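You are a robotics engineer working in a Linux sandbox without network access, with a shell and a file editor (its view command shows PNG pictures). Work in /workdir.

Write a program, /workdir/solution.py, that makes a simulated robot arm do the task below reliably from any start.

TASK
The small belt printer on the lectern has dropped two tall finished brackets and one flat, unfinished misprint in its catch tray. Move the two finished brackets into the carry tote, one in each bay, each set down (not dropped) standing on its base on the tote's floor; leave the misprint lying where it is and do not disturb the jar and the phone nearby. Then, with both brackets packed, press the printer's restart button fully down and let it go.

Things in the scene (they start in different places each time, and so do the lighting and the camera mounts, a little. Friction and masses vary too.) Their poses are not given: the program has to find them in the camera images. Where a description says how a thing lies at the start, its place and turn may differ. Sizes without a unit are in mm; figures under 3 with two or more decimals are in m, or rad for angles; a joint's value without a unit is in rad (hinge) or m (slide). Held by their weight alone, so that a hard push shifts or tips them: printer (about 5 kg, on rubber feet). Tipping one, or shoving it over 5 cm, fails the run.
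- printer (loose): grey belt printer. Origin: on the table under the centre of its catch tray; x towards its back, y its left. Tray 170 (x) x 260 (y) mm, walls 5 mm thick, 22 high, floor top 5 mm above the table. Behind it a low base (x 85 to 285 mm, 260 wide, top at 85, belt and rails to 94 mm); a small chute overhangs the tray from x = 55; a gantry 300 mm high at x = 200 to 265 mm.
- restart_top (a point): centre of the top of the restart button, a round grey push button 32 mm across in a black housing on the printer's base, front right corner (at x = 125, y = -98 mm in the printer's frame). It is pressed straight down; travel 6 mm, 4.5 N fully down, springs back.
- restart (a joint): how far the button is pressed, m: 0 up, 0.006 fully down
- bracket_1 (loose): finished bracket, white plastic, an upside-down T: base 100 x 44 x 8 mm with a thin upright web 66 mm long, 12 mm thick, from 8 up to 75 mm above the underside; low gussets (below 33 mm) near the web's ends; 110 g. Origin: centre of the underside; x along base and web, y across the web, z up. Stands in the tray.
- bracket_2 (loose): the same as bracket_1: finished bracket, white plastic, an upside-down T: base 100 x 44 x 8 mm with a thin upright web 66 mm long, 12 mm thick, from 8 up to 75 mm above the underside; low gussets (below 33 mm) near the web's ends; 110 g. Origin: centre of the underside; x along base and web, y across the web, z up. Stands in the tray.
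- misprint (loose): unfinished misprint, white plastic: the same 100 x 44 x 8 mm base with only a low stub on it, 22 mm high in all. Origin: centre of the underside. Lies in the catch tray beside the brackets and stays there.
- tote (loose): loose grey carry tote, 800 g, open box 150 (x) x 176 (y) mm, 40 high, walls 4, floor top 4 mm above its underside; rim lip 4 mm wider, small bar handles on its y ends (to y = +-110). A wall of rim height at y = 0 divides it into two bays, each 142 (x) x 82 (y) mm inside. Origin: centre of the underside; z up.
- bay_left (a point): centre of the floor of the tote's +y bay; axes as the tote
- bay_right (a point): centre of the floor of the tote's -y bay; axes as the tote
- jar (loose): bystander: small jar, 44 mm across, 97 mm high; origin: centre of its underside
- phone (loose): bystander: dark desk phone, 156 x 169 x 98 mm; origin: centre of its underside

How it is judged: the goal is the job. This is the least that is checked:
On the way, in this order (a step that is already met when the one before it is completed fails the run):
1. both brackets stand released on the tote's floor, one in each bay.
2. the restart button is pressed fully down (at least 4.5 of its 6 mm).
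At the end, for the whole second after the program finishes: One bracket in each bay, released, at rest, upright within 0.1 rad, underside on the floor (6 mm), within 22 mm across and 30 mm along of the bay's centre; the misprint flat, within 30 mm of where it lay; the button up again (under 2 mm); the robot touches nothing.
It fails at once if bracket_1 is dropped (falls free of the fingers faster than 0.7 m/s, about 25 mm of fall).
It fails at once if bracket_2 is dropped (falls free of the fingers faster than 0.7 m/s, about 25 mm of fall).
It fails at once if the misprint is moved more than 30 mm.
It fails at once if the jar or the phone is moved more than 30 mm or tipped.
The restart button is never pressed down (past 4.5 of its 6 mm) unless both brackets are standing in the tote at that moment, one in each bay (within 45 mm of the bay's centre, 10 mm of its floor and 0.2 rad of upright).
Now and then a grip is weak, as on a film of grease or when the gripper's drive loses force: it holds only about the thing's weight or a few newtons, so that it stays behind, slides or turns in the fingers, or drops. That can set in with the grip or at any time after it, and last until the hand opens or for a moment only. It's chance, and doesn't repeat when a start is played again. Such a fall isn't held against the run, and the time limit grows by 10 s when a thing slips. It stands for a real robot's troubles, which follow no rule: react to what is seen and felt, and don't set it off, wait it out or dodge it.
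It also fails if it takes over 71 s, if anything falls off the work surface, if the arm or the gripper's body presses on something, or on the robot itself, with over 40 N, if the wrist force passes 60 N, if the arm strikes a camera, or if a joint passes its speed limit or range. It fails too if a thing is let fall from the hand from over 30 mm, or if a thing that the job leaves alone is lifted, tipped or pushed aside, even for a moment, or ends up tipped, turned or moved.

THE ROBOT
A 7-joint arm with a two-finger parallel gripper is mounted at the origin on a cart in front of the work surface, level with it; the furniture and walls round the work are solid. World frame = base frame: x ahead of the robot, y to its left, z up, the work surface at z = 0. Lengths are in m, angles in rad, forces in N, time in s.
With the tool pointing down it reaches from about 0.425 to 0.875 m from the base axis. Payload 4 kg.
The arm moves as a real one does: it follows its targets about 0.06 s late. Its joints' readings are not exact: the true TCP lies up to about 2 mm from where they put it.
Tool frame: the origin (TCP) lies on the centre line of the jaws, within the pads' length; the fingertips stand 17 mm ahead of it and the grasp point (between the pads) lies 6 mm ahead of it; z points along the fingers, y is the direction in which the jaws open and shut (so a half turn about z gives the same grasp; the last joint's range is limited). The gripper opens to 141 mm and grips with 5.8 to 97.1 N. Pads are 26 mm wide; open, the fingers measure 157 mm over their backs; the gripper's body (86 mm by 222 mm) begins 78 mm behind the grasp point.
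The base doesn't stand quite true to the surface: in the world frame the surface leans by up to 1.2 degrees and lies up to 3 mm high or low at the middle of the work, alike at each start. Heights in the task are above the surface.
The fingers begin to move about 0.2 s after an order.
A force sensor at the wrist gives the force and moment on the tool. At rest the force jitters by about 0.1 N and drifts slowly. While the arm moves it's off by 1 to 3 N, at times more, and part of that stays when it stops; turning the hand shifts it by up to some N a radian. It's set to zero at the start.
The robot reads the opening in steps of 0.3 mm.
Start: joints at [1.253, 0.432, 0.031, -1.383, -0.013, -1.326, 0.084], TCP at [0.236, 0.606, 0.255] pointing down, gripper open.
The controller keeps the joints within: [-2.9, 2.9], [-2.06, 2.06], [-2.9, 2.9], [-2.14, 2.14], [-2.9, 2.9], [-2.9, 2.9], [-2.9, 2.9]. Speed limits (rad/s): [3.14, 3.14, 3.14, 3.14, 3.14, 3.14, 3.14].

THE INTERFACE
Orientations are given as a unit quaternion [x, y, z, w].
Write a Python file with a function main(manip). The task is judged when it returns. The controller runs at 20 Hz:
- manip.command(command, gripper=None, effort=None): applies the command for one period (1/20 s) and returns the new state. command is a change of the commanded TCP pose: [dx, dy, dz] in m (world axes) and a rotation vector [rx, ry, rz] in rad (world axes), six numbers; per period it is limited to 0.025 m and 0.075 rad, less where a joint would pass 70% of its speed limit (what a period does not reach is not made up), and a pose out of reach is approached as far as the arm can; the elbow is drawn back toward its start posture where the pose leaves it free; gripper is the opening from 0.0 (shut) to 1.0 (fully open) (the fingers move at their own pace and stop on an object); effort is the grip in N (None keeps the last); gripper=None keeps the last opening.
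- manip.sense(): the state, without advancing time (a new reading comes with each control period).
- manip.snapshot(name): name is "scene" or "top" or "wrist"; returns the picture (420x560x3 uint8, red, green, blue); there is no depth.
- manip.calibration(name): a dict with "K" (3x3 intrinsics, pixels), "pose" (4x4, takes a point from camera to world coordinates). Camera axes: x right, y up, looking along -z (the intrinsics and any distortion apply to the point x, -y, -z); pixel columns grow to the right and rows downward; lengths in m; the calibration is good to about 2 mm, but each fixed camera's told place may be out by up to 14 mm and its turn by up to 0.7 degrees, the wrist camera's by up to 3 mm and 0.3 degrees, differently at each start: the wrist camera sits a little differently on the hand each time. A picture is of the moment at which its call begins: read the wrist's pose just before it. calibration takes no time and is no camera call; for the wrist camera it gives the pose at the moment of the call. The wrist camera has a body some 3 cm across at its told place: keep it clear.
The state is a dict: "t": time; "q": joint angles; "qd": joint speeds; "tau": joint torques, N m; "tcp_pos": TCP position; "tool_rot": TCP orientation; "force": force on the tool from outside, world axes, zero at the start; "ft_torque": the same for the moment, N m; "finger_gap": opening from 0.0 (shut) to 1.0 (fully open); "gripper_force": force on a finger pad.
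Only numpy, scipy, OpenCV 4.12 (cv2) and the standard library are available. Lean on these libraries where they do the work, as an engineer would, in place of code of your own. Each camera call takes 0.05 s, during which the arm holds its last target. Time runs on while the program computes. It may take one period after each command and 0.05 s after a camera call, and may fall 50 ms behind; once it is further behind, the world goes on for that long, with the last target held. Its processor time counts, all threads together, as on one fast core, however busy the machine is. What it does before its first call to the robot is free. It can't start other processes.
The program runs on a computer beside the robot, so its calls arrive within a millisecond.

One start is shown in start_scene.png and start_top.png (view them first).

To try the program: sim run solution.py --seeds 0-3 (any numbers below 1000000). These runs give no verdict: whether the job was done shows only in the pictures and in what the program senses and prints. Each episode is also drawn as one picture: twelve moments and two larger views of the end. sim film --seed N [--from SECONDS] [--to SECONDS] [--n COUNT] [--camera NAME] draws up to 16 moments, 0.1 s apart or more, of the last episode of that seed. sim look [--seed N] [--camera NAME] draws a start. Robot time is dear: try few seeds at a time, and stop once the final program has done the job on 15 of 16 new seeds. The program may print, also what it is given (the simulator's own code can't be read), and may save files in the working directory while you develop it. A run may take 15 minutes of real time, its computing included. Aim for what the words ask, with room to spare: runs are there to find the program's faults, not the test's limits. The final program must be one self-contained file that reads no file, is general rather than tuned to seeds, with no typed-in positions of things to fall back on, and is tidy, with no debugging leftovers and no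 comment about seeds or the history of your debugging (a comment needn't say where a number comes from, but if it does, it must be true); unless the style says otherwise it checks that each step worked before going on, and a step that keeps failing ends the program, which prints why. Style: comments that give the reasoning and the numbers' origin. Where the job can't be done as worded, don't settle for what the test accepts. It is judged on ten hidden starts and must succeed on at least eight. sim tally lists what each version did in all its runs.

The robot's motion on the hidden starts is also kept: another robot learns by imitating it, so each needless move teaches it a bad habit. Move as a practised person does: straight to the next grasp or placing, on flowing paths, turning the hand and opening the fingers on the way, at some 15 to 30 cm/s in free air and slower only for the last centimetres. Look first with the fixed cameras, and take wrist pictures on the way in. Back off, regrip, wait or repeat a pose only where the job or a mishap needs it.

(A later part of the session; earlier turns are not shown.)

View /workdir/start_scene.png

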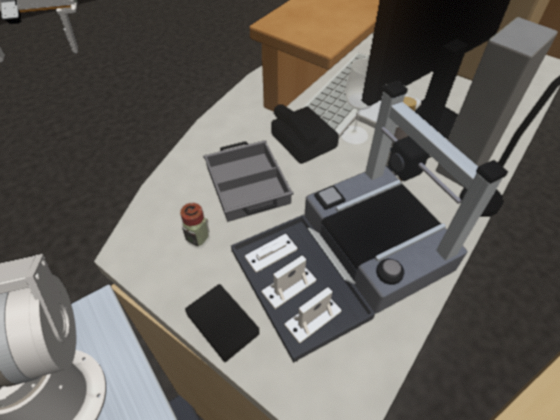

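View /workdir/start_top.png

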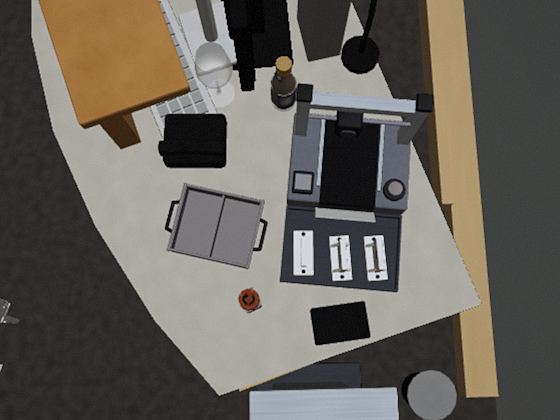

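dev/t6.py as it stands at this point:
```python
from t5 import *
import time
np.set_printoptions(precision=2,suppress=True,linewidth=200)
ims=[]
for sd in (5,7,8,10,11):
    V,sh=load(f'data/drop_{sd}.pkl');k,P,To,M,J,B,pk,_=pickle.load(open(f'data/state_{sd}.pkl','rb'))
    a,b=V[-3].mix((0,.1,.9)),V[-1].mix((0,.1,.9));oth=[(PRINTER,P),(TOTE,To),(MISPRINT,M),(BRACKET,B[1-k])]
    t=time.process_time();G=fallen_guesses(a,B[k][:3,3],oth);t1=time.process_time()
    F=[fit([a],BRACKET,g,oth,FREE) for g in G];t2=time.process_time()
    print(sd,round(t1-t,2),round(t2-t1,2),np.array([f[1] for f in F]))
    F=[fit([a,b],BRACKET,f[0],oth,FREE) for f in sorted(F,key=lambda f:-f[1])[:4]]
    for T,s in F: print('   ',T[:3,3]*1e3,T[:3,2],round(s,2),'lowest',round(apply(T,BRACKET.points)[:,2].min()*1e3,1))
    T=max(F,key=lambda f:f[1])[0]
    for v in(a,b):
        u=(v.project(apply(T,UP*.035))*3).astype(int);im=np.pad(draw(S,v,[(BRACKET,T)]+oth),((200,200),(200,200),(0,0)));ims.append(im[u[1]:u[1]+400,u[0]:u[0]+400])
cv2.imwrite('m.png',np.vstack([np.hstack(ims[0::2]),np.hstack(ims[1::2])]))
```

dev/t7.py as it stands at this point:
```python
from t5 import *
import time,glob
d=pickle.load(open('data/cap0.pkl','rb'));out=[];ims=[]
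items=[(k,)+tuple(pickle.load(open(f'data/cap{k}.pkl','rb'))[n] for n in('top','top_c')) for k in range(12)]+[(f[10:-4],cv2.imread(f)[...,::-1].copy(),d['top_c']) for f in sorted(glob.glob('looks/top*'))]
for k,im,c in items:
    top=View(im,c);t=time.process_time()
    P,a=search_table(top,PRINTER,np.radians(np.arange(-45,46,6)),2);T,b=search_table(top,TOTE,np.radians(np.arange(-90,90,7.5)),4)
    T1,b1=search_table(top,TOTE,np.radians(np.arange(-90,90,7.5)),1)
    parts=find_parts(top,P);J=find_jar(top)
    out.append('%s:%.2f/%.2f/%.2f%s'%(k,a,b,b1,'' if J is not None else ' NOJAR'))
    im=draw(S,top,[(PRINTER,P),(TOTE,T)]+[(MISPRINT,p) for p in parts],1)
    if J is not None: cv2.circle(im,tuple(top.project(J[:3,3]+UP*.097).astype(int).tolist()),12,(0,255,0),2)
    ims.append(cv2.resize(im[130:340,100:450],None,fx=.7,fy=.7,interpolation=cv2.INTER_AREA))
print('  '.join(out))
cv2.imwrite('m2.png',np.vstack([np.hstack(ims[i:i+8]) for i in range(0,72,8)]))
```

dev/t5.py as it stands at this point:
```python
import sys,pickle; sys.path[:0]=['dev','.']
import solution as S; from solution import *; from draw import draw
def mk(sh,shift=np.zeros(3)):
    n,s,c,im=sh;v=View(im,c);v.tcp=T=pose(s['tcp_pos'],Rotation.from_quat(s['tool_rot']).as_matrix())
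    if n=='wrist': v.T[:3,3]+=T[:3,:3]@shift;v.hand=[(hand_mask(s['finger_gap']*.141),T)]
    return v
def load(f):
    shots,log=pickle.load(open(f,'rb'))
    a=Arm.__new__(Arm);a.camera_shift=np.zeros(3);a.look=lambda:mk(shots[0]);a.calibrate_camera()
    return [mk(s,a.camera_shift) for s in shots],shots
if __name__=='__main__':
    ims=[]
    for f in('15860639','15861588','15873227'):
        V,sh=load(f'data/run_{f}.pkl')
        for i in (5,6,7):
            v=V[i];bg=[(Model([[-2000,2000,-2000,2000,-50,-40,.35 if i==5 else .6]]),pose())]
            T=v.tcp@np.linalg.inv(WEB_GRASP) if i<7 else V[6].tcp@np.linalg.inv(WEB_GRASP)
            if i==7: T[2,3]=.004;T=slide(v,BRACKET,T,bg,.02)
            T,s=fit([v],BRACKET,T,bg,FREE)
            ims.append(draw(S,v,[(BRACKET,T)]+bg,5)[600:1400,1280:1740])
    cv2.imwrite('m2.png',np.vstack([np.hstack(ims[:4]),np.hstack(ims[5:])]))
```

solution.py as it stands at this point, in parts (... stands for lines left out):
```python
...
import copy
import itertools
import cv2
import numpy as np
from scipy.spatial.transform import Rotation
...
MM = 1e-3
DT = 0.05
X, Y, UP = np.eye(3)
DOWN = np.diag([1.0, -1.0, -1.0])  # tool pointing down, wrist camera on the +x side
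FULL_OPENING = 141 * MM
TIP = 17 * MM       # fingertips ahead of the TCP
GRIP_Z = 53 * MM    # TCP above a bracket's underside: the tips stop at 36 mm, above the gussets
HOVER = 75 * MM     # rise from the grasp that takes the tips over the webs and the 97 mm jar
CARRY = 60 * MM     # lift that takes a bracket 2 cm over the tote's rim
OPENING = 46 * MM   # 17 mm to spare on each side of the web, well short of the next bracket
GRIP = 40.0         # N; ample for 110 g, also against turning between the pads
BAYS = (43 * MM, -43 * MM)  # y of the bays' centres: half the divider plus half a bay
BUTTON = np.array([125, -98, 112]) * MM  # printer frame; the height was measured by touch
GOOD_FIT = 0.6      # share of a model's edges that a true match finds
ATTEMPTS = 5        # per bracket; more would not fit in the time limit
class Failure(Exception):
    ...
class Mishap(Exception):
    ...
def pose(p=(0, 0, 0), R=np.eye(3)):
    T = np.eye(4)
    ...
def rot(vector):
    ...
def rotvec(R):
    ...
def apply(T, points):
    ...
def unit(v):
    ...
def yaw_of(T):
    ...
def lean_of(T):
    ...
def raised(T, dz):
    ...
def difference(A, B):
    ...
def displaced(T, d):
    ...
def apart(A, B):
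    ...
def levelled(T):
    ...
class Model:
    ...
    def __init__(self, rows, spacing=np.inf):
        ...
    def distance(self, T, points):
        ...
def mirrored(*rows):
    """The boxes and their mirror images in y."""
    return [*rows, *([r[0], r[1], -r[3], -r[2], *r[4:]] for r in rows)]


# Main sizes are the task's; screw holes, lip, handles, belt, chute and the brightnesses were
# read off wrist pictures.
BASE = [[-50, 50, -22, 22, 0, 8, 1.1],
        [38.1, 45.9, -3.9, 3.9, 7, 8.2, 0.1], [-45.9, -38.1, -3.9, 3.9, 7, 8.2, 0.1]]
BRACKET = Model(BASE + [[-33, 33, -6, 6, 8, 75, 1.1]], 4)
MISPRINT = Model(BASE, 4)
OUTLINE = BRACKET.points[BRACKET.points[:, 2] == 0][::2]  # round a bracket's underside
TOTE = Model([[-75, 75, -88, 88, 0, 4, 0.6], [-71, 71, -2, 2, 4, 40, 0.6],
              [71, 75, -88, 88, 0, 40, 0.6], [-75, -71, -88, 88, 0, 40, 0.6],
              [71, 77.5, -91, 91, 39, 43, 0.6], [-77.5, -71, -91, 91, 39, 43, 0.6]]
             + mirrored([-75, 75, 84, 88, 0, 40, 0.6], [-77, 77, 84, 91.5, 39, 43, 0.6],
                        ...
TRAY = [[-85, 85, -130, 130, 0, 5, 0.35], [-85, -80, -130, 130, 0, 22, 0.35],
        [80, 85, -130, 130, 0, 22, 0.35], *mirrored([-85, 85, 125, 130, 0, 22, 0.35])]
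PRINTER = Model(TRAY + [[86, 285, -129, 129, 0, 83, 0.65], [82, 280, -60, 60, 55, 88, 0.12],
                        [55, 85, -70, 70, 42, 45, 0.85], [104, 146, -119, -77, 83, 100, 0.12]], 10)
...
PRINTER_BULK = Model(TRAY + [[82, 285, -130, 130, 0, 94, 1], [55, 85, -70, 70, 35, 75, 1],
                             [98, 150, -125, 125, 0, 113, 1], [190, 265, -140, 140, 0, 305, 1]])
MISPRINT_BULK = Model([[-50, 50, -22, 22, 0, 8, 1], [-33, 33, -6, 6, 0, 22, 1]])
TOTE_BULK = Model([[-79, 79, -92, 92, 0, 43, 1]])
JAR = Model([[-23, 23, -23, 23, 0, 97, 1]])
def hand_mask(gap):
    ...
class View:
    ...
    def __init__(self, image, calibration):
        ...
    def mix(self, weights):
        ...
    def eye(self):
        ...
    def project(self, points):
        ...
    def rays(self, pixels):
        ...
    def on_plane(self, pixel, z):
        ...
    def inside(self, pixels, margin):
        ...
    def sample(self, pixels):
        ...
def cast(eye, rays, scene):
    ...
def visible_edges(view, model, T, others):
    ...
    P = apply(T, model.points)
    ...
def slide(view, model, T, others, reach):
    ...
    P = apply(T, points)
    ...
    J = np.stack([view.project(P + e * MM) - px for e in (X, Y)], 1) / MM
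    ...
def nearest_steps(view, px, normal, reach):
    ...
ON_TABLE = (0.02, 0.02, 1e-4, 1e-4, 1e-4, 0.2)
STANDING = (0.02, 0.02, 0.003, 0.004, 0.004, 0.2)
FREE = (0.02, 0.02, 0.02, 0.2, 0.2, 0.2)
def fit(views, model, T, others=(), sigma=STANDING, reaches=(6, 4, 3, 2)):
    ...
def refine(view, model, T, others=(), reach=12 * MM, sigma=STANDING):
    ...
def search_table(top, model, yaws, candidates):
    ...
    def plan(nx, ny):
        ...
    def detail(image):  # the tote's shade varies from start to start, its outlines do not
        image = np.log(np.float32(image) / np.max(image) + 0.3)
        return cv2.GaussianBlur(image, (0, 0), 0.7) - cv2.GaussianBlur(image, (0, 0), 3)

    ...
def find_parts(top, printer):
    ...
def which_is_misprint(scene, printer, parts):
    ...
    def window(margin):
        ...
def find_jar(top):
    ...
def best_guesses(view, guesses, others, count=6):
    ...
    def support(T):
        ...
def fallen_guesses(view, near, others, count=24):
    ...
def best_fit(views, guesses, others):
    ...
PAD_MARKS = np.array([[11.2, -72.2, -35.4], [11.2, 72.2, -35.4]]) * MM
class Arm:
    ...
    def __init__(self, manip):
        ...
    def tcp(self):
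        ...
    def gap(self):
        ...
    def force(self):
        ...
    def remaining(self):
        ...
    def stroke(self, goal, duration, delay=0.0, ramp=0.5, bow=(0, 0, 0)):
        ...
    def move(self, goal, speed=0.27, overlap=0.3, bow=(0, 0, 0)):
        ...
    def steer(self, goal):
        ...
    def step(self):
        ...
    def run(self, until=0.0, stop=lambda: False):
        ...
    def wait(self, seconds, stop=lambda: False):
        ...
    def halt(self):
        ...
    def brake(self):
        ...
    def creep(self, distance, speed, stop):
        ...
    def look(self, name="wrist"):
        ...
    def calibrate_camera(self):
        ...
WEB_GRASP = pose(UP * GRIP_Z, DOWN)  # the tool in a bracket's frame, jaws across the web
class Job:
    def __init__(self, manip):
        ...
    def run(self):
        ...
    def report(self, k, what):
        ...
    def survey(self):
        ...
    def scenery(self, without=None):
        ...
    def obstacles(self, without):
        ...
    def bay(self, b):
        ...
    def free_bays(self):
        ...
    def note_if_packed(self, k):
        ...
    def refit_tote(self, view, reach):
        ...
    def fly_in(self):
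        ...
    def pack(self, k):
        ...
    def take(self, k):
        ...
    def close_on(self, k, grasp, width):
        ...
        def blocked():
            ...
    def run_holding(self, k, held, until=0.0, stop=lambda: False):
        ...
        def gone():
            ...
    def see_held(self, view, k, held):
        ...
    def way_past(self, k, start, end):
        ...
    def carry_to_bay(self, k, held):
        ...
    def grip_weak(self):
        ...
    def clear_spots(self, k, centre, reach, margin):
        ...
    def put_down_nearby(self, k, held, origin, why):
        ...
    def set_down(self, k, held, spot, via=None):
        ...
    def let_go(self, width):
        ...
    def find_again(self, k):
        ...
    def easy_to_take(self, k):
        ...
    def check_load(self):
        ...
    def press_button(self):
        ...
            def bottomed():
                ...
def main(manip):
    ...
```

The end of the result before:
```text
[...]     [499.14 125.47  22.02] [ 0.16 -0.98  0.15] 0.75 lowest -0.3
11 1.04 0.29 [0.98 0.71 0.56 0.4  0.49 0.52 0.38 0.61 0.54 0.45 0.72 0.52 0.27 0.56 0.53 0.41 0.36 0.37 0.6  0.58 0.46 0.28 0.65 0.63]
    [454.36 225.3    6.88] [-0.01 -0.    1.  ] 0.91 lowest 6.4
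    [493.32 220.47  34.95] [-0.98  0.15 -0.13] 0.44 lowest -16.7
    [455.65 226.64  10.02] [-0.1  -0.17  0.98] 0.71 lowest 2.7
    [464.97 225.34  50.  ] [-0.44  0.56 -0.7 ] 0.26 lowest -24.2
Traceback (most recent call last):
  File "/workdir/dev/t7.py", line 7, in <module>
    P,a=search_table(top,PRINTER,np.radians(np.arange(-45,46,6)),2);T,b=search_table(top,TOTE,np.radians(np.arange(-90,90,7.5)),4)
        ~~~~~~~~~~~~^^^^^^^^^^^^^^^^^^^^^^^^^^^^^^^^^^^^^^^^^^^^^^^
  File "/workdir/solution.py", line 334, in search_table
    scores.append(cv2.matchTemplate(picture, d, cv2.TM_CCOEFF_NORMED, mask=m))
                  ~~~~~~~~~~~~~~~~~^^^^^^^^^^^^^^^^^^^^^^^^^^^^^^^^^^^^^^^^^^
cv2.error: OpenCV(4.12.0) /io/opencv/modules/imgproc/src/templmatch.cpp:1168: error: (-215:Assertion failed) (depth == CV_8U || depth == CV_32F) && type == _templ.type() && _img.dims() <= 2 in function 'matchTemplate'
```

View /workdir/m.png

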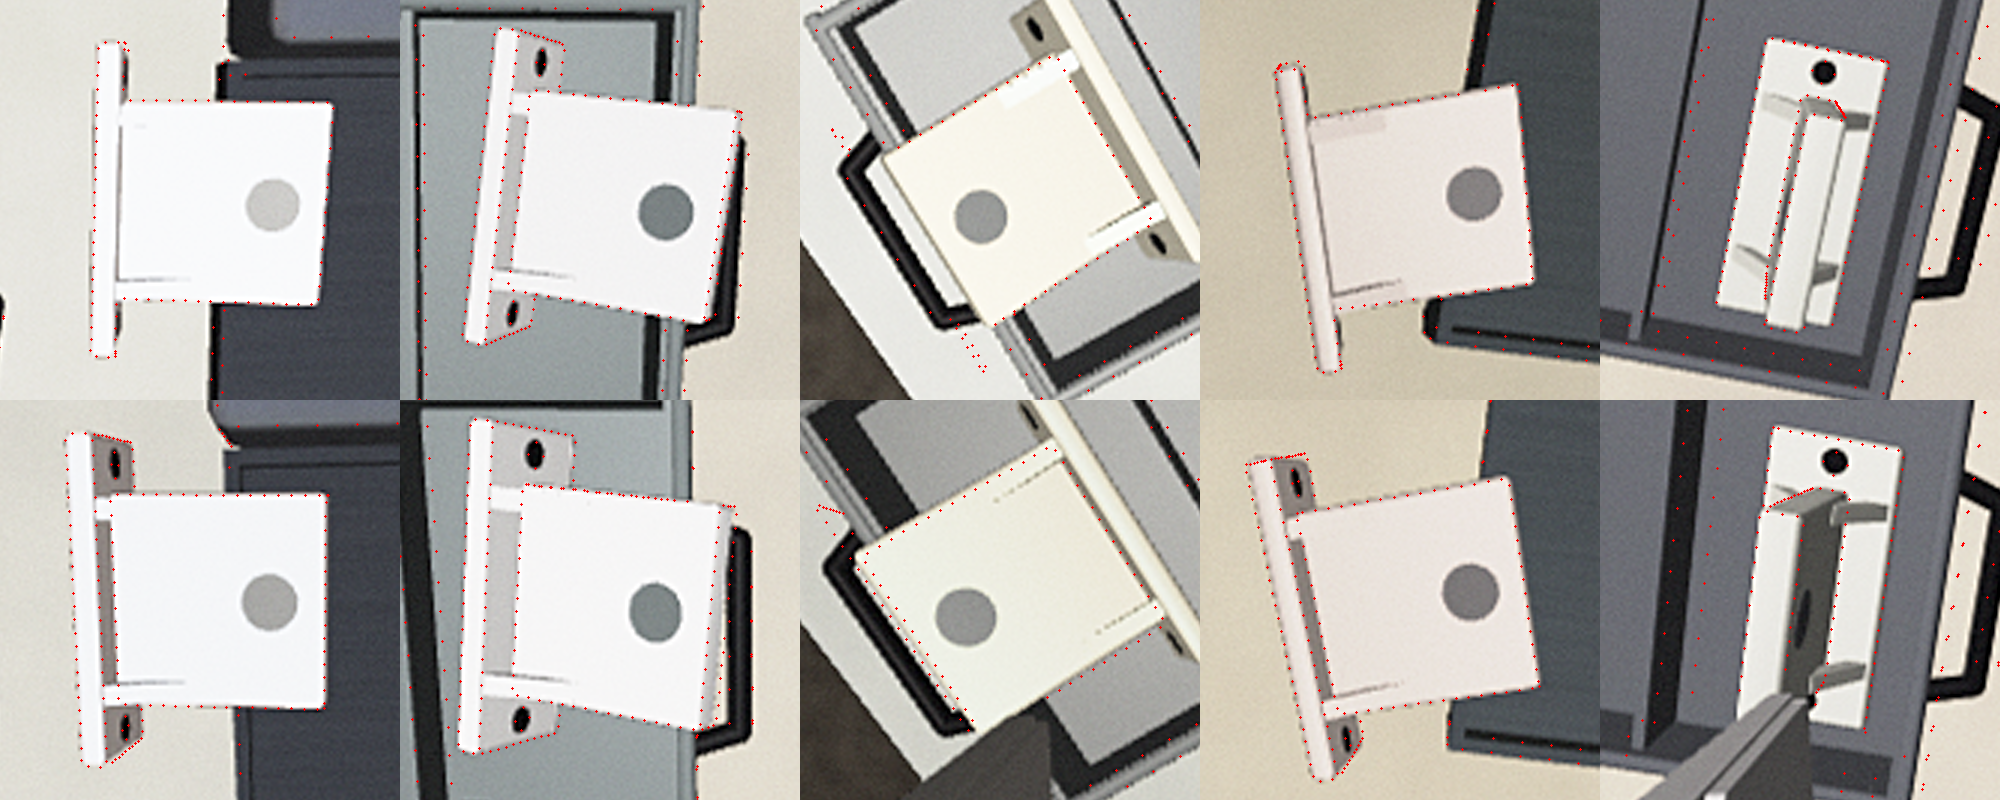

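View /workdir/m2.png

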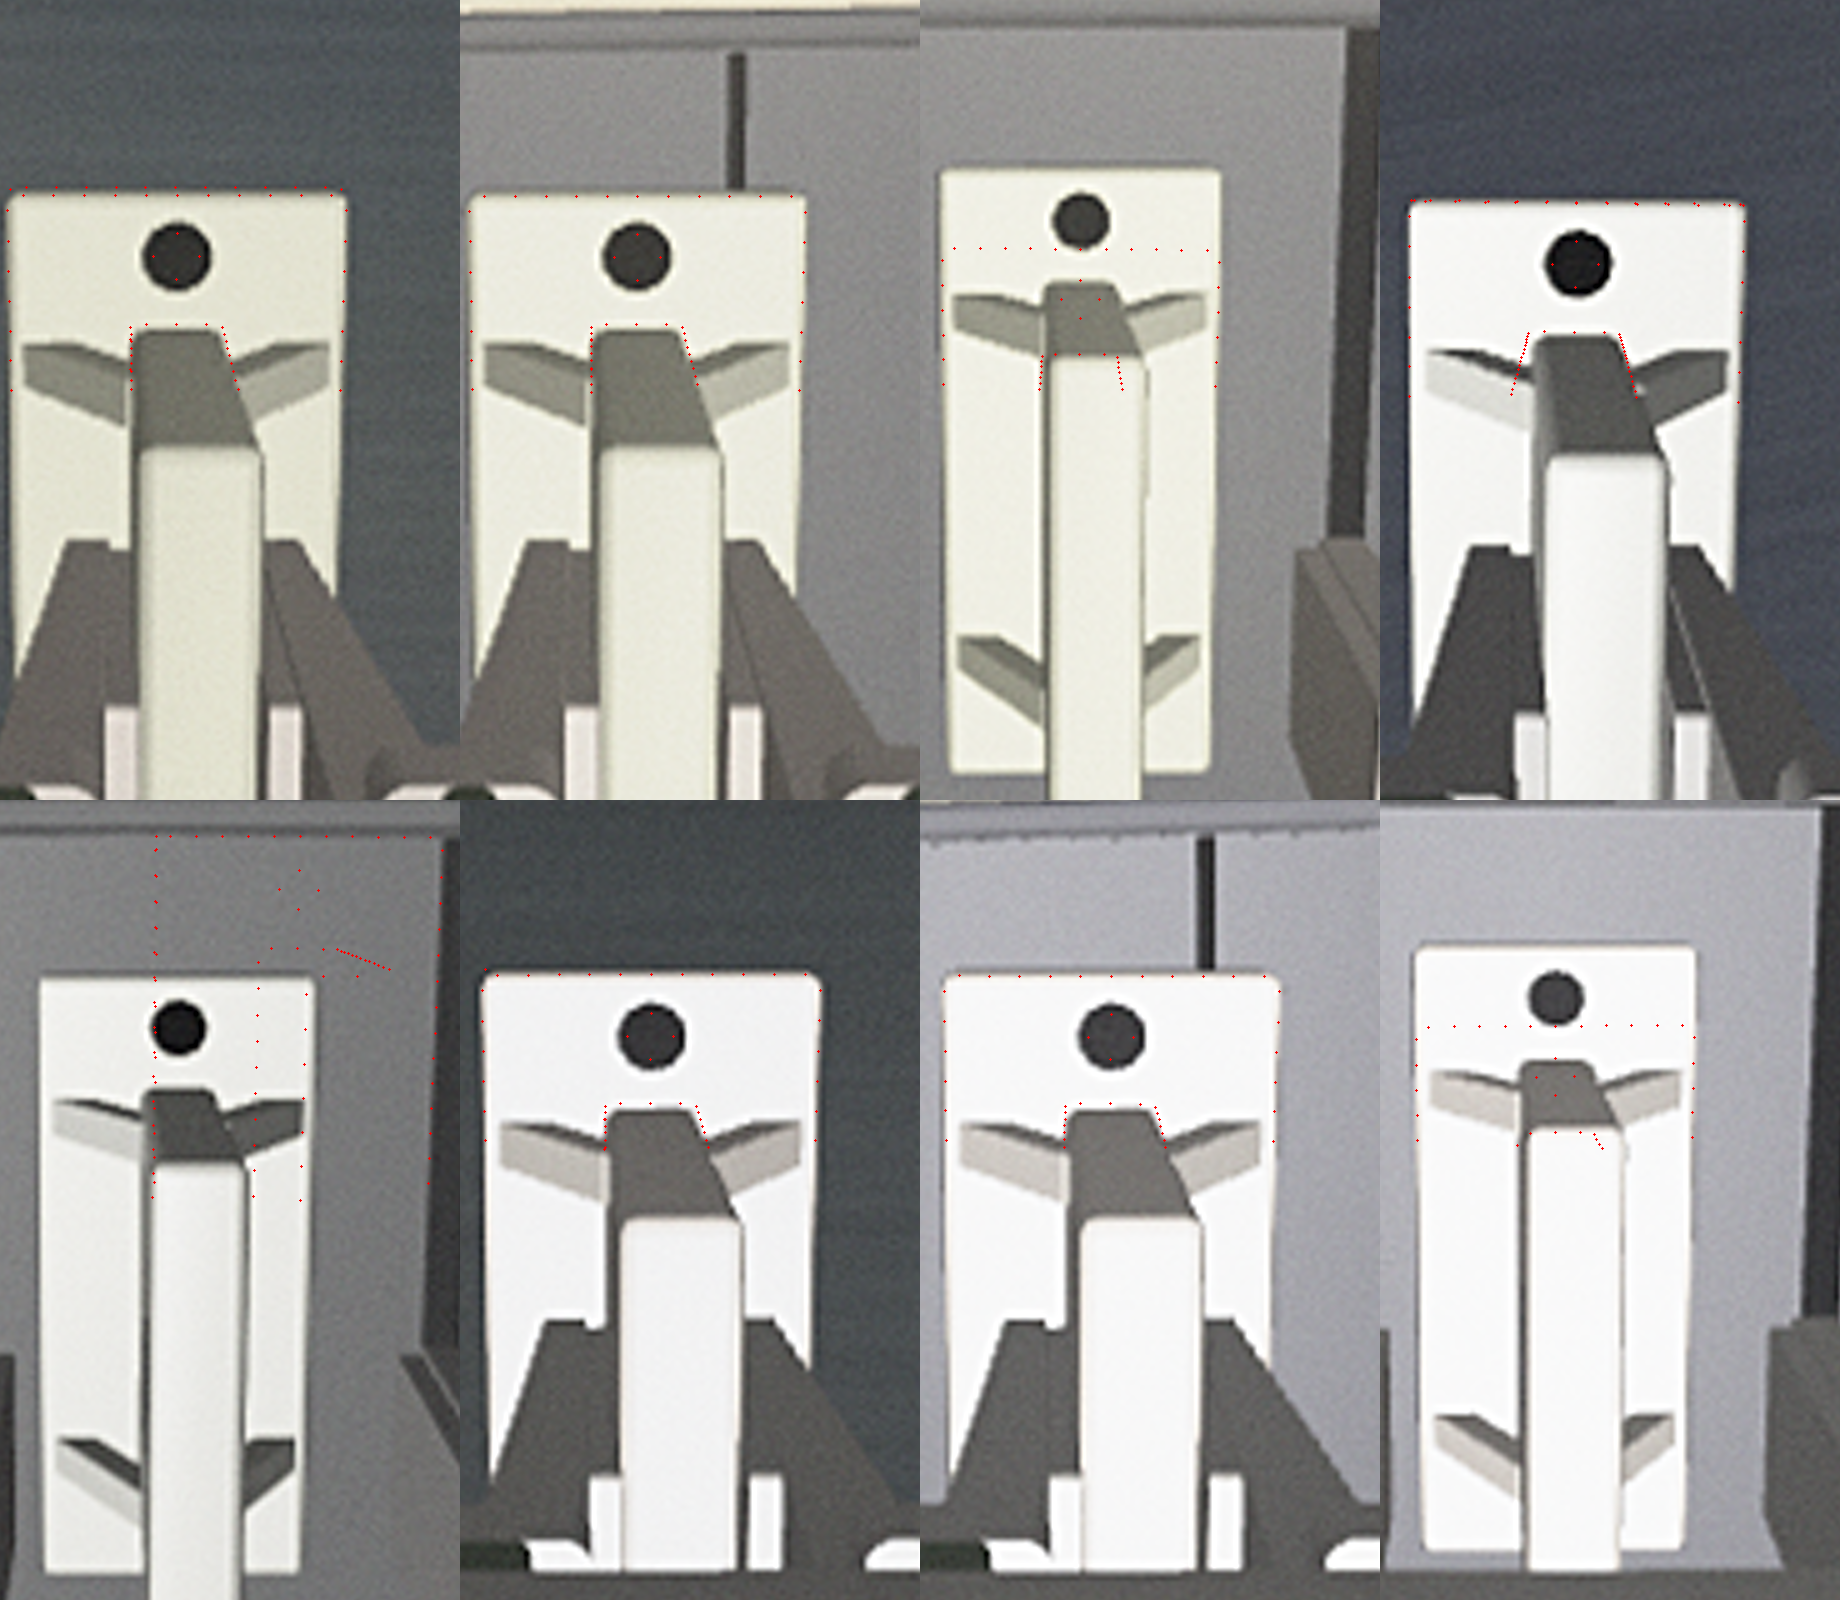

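```bash
cd /workdir; python3 - <<'E'
s=open('solution.py').read()
def R(a,b):
    global s
    assert s.count(a)==1,(a,s.count(a)); s=s.replace(a,b)
R("np.log(np.float32(image) / np.max(image) + 0.3)","np.float32(np.log(image / image.max() + 0.3))")
R("[[-33, 33, -6, 6, 8, 75, 1.1]], 4)","[[-33, 33, -6, 6, 8, 75, 1.1], [-7.8, 7.8, -6.2, 6.2, 48.7, 64.3, 0.65]], 4)")
open('solution.py','w').write(s)
s=open('dev/t6.py').read()
s=s.replace("    a,b=V[-3]","    T2,q=refine(V[-3],TOTE,To,[(BRACKET,B[1-k])],.03);print('tote',(T2-To)[:3,3]*1e3,q);To=T2\n    a,b=V[-3]")
open('dev/t6.py','w').write(s)
E
OMP_NUM_THREADS=1 python3 dev/t6.py;OMP_NUM_THREADS=1 python3 dev/t7.py
cat > dev/kin.py <<'E'
from t5 import *
import glob
np.set_printoptions(precision=4,suppress=True,linewidth=200)
S=[l[2] for f in glob.glob('data/run_*') for l in pickle.load(open(f,'rb'))[1][::5]]
sg=(1,1,1,-1,1,-1,1);A=[]
for s in S:
    R=np.eye(3);row=[R]
    for i in range(7):
        R=R@rot(np.eye(3)[2 if i%2==0 else 1]*s['q'][i]*sg[i]);row.append(R)
    A.append(np.hstack([row[0][:,2:],row[1][:,:2],row[2][:,[0,2]],row[3][:,:2],row[4][:,[0,2]],row[5][:,:2],row[6][:,[0,2]],row[7][:,:2]]))
x=np.linalg.lstsq(np.vstack(A),np.concatenate([s['tcp_pos'] for s in S]),rcond=None);print(x)
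E
python3 dev/kin.py
```

View /workdir/m2.png

```text
tote [-0.21  0.17  1.93] 0.8513513513513513
5 1.8 0.33 [0.88 0.91 0.8  0.7  0.83 0.   0.48 0.46 0.38 0.   0.   0.31 0.   0.55 0.6  0.41 0.37 0.   0.66 0.   0.   0.   0.32 0.  ]
    [526.66 144.47  24.98] [-0.01 -0.99  0.11] 0.91 lowest 2.0
    [526.63 144.46  24.96] [-0.01 -0.99  0.11] 0.9 lowest 2.3
    [526.71 144.47  25.21] [-0.01 -0.99  0.11] 0.93 lowest 2.0
    [526.62 144.44  25.16] [-0.01 -0.99  0.11] 0.91 lowest 2.5
tote [-0.63  1.19 -0.83] 0.8461538461538461
7 1.18 0.33 [0.84 0.53 0.79 0.5  0.48 0.8  0.57 0.41 0.44 0.47 0.7  0.45 0.29 0.55 0.66 0.93 0.26 0.37 0.91 0.56 0.3  0.53 0.4  0.54]
    [493.77 292.78  25.11] [-0.1  -0.92  0.39] 0.86 lowest 4.4
    [493.77 292.78  25.13] [-0.1  -0.92  0.39] 0.87 lowest 4.4
    [493.75 292.79  25.13] [-0.1  -0.92  0.39] 0.86 lowest 4.4
    [493.75 292.78  25.15] [-0.1  -0.92  0.39] 0.86 lowest 4.5
tote [-2.08  0.32  0.53] 0.9152542372881356
8 1.4 0.33 [0.71 0.61 0.78 0.65 0.58 0.55 0.41 0.49 0.39 0.24 0.32 0.42 0.68 0.33 0.43 0.52 0.46 0.54 0.56 0.37 0.38 0.56 0.43 0.62]
    [468.64 329.88  23.54] [-0.48  0.8   0.35] 0.59 lowest 0.0
    [472.85 326.13  47.08] [-0.52  0.86  0.01] 0.5 lowest 13.5
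    [468.94 329.08  27.22] [-0.49  0.83  0.27] 0.61 lowest 2.7
    [468.64 328.86  26.98] [-0.49  0.83  0.26] 0.6 lowest 4.1
tote [0.89 1.34 0.45] 0.9117647058823529
10 1.22 0.33 [0.5  0.75 0.78 0.72 0.87 0.75 0.39 0.59 0.4  0.29 0.64 0.35 0.4  0.38 0.46 0.56 0.23 0.49 0.48 0.6  0.49 0.55 0.54 0.35]
    [499.86 125.6   23.36] [ 0.15 -0.98  0.12] 0.8 lowest -3.3
    [499.02 125.41  22.02] [ 0.16 -0.98  0.14] 0.73 lowest 0.1
    [498.91 125.32  23.17] [ 0.16 -0.98  0.08] 0.82 lowest -0.3
    [499.15 125.46  22.05] [ 0.16 -0.98  0.14] 0.72 lowest -0.3
tote [-5.4   4.63  1.1 ] 0.9358288770053476
11 1.16 0.3 [0.93 0.66 0.68 0.48 0.39 0.51 0.72 0.66 0.61 0.44 0.47 0.37 0.45 0.38 0.59 0.48 0.39 0.3  0.46 0.46 0.32 0.32 0.4  0.38]
    [450.58 223.94 -20.45] [-0.    0.01  1.  ] 0.56 lowest -20.9
    [492.49 219.65  32.7 ] [-0.98  0.16 -0.13] 0.47 lowest -18.6
    [455.82 226.63   9.8 ] [-0.1  -0.17  0.98] 0.69 lowest 2.2
    [471.77 222.06  -6.38] [-0.72  0.12  0.68] 0.52 lowest -43.3
0:0.78/0.98/0.98  1:0.79/0.98/0.98  2:0.85/0.97/0.97  3:0.82/0.97/0.97  4:0.74/0.98/0.98  5:0.83/0.96/0.96  6:0.82/0.97/0.97  7:0.80/0.97/0.97  8:0.78/0.97/0.97  9:0.82/0.91/0.91  10:0.78/0.97/0.97  11:0.82/0.94/0.94  20:0.76/0.80/0.80  21:0.70/0.91/0.91  22:0.71/0.91/0.91  23:0.69/0.86/0.86  24:0.82/0.91/0.91  25:0.73/0.91/0.91  26:0.75/0.97/0.97  27:0.65/0.87/0.87  28:0.84/0.95/0.95  29:0.77/0.97/0.97  30:0.69/0.79/0.79  31:0.69/0.98/0.98  32:0.74/0.98/0.98  33:0.72/0.75/0.75  34:0.80/0.97/0.97 NOJAR  35:0.78/0.97/0.97 NOJAR  36:0.74/0.97/0.97  37:0.74/0.96/0.96  38:0.82/0.97/0.97  39:0.75/0.97/0.97  40:0.82/0.97/0.97  41:0.82/0.97/0.97  42:0.77/0.97/0.97  43:0.79/0.97/0.97  44:0.78/0.93/0.93  45:0.80/0.90/0.90  46:0.86/0.98/0.98 NOJAR  47:0.70/0.96/0.96  48:0.68/0.94/0.94  49:0.82/0.97/0.97  50:0.76/0.87/0.87  51:0.79/0.81/0.81  52:0.78/0.87/0.87  53:0.75/0.90/0.90  54:0.71/0.94/0.94  55:0.82/0.96/0.96  56:0.75/0.85/0.85  57:0.78/0.96/0.96  58:0.81/0.79/0.79  59:0.71/0.96/0.96  60:0.79/0.97/0.97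  61:0.81/0.94/0.94  62:0.81/0.97/0.97  63:0.66/0.88/0.88  64:0.78/0.98/0.98  65:0.82/0.97/0.97  66:0.75/0.92/0.92  67:0.69/0.78/0.78  68:0.72/0.76/0.76  69:0.74/0.96/0.96  70:0.78/0.83/0.83  71:0.78/0.90/0.90 NOJAR  72:0.64/0.92/0.92  73:0.71/0.92/0.92  74:0.78/0.97/0.97  75:0.68/0.82/0.82  76:0.75/0.84/0.84  77:0.74/0.84/0.84  78:0.80/0.98/0.98  79:0.79/0.97/0.97 NOJAR
(array([ 0.2428, -0.    ,  0.0725,  0.    ,  0.5132, -0.    , -0.0677,  0.    ,  0.4439, -0.    , -0.0526, -0.    ,  0.3448,  0.    ,  0.    ]), array([0.]), np.int32(15), array([60.8125, 53.7387, 48.9832,  6.6619,  6.1753,  4.2235,  3.5727,  2.596 ,  2.3252,  2.1886,  1.7036,  0.7793,  0.7527,  0.5457,  0.4606]))
```

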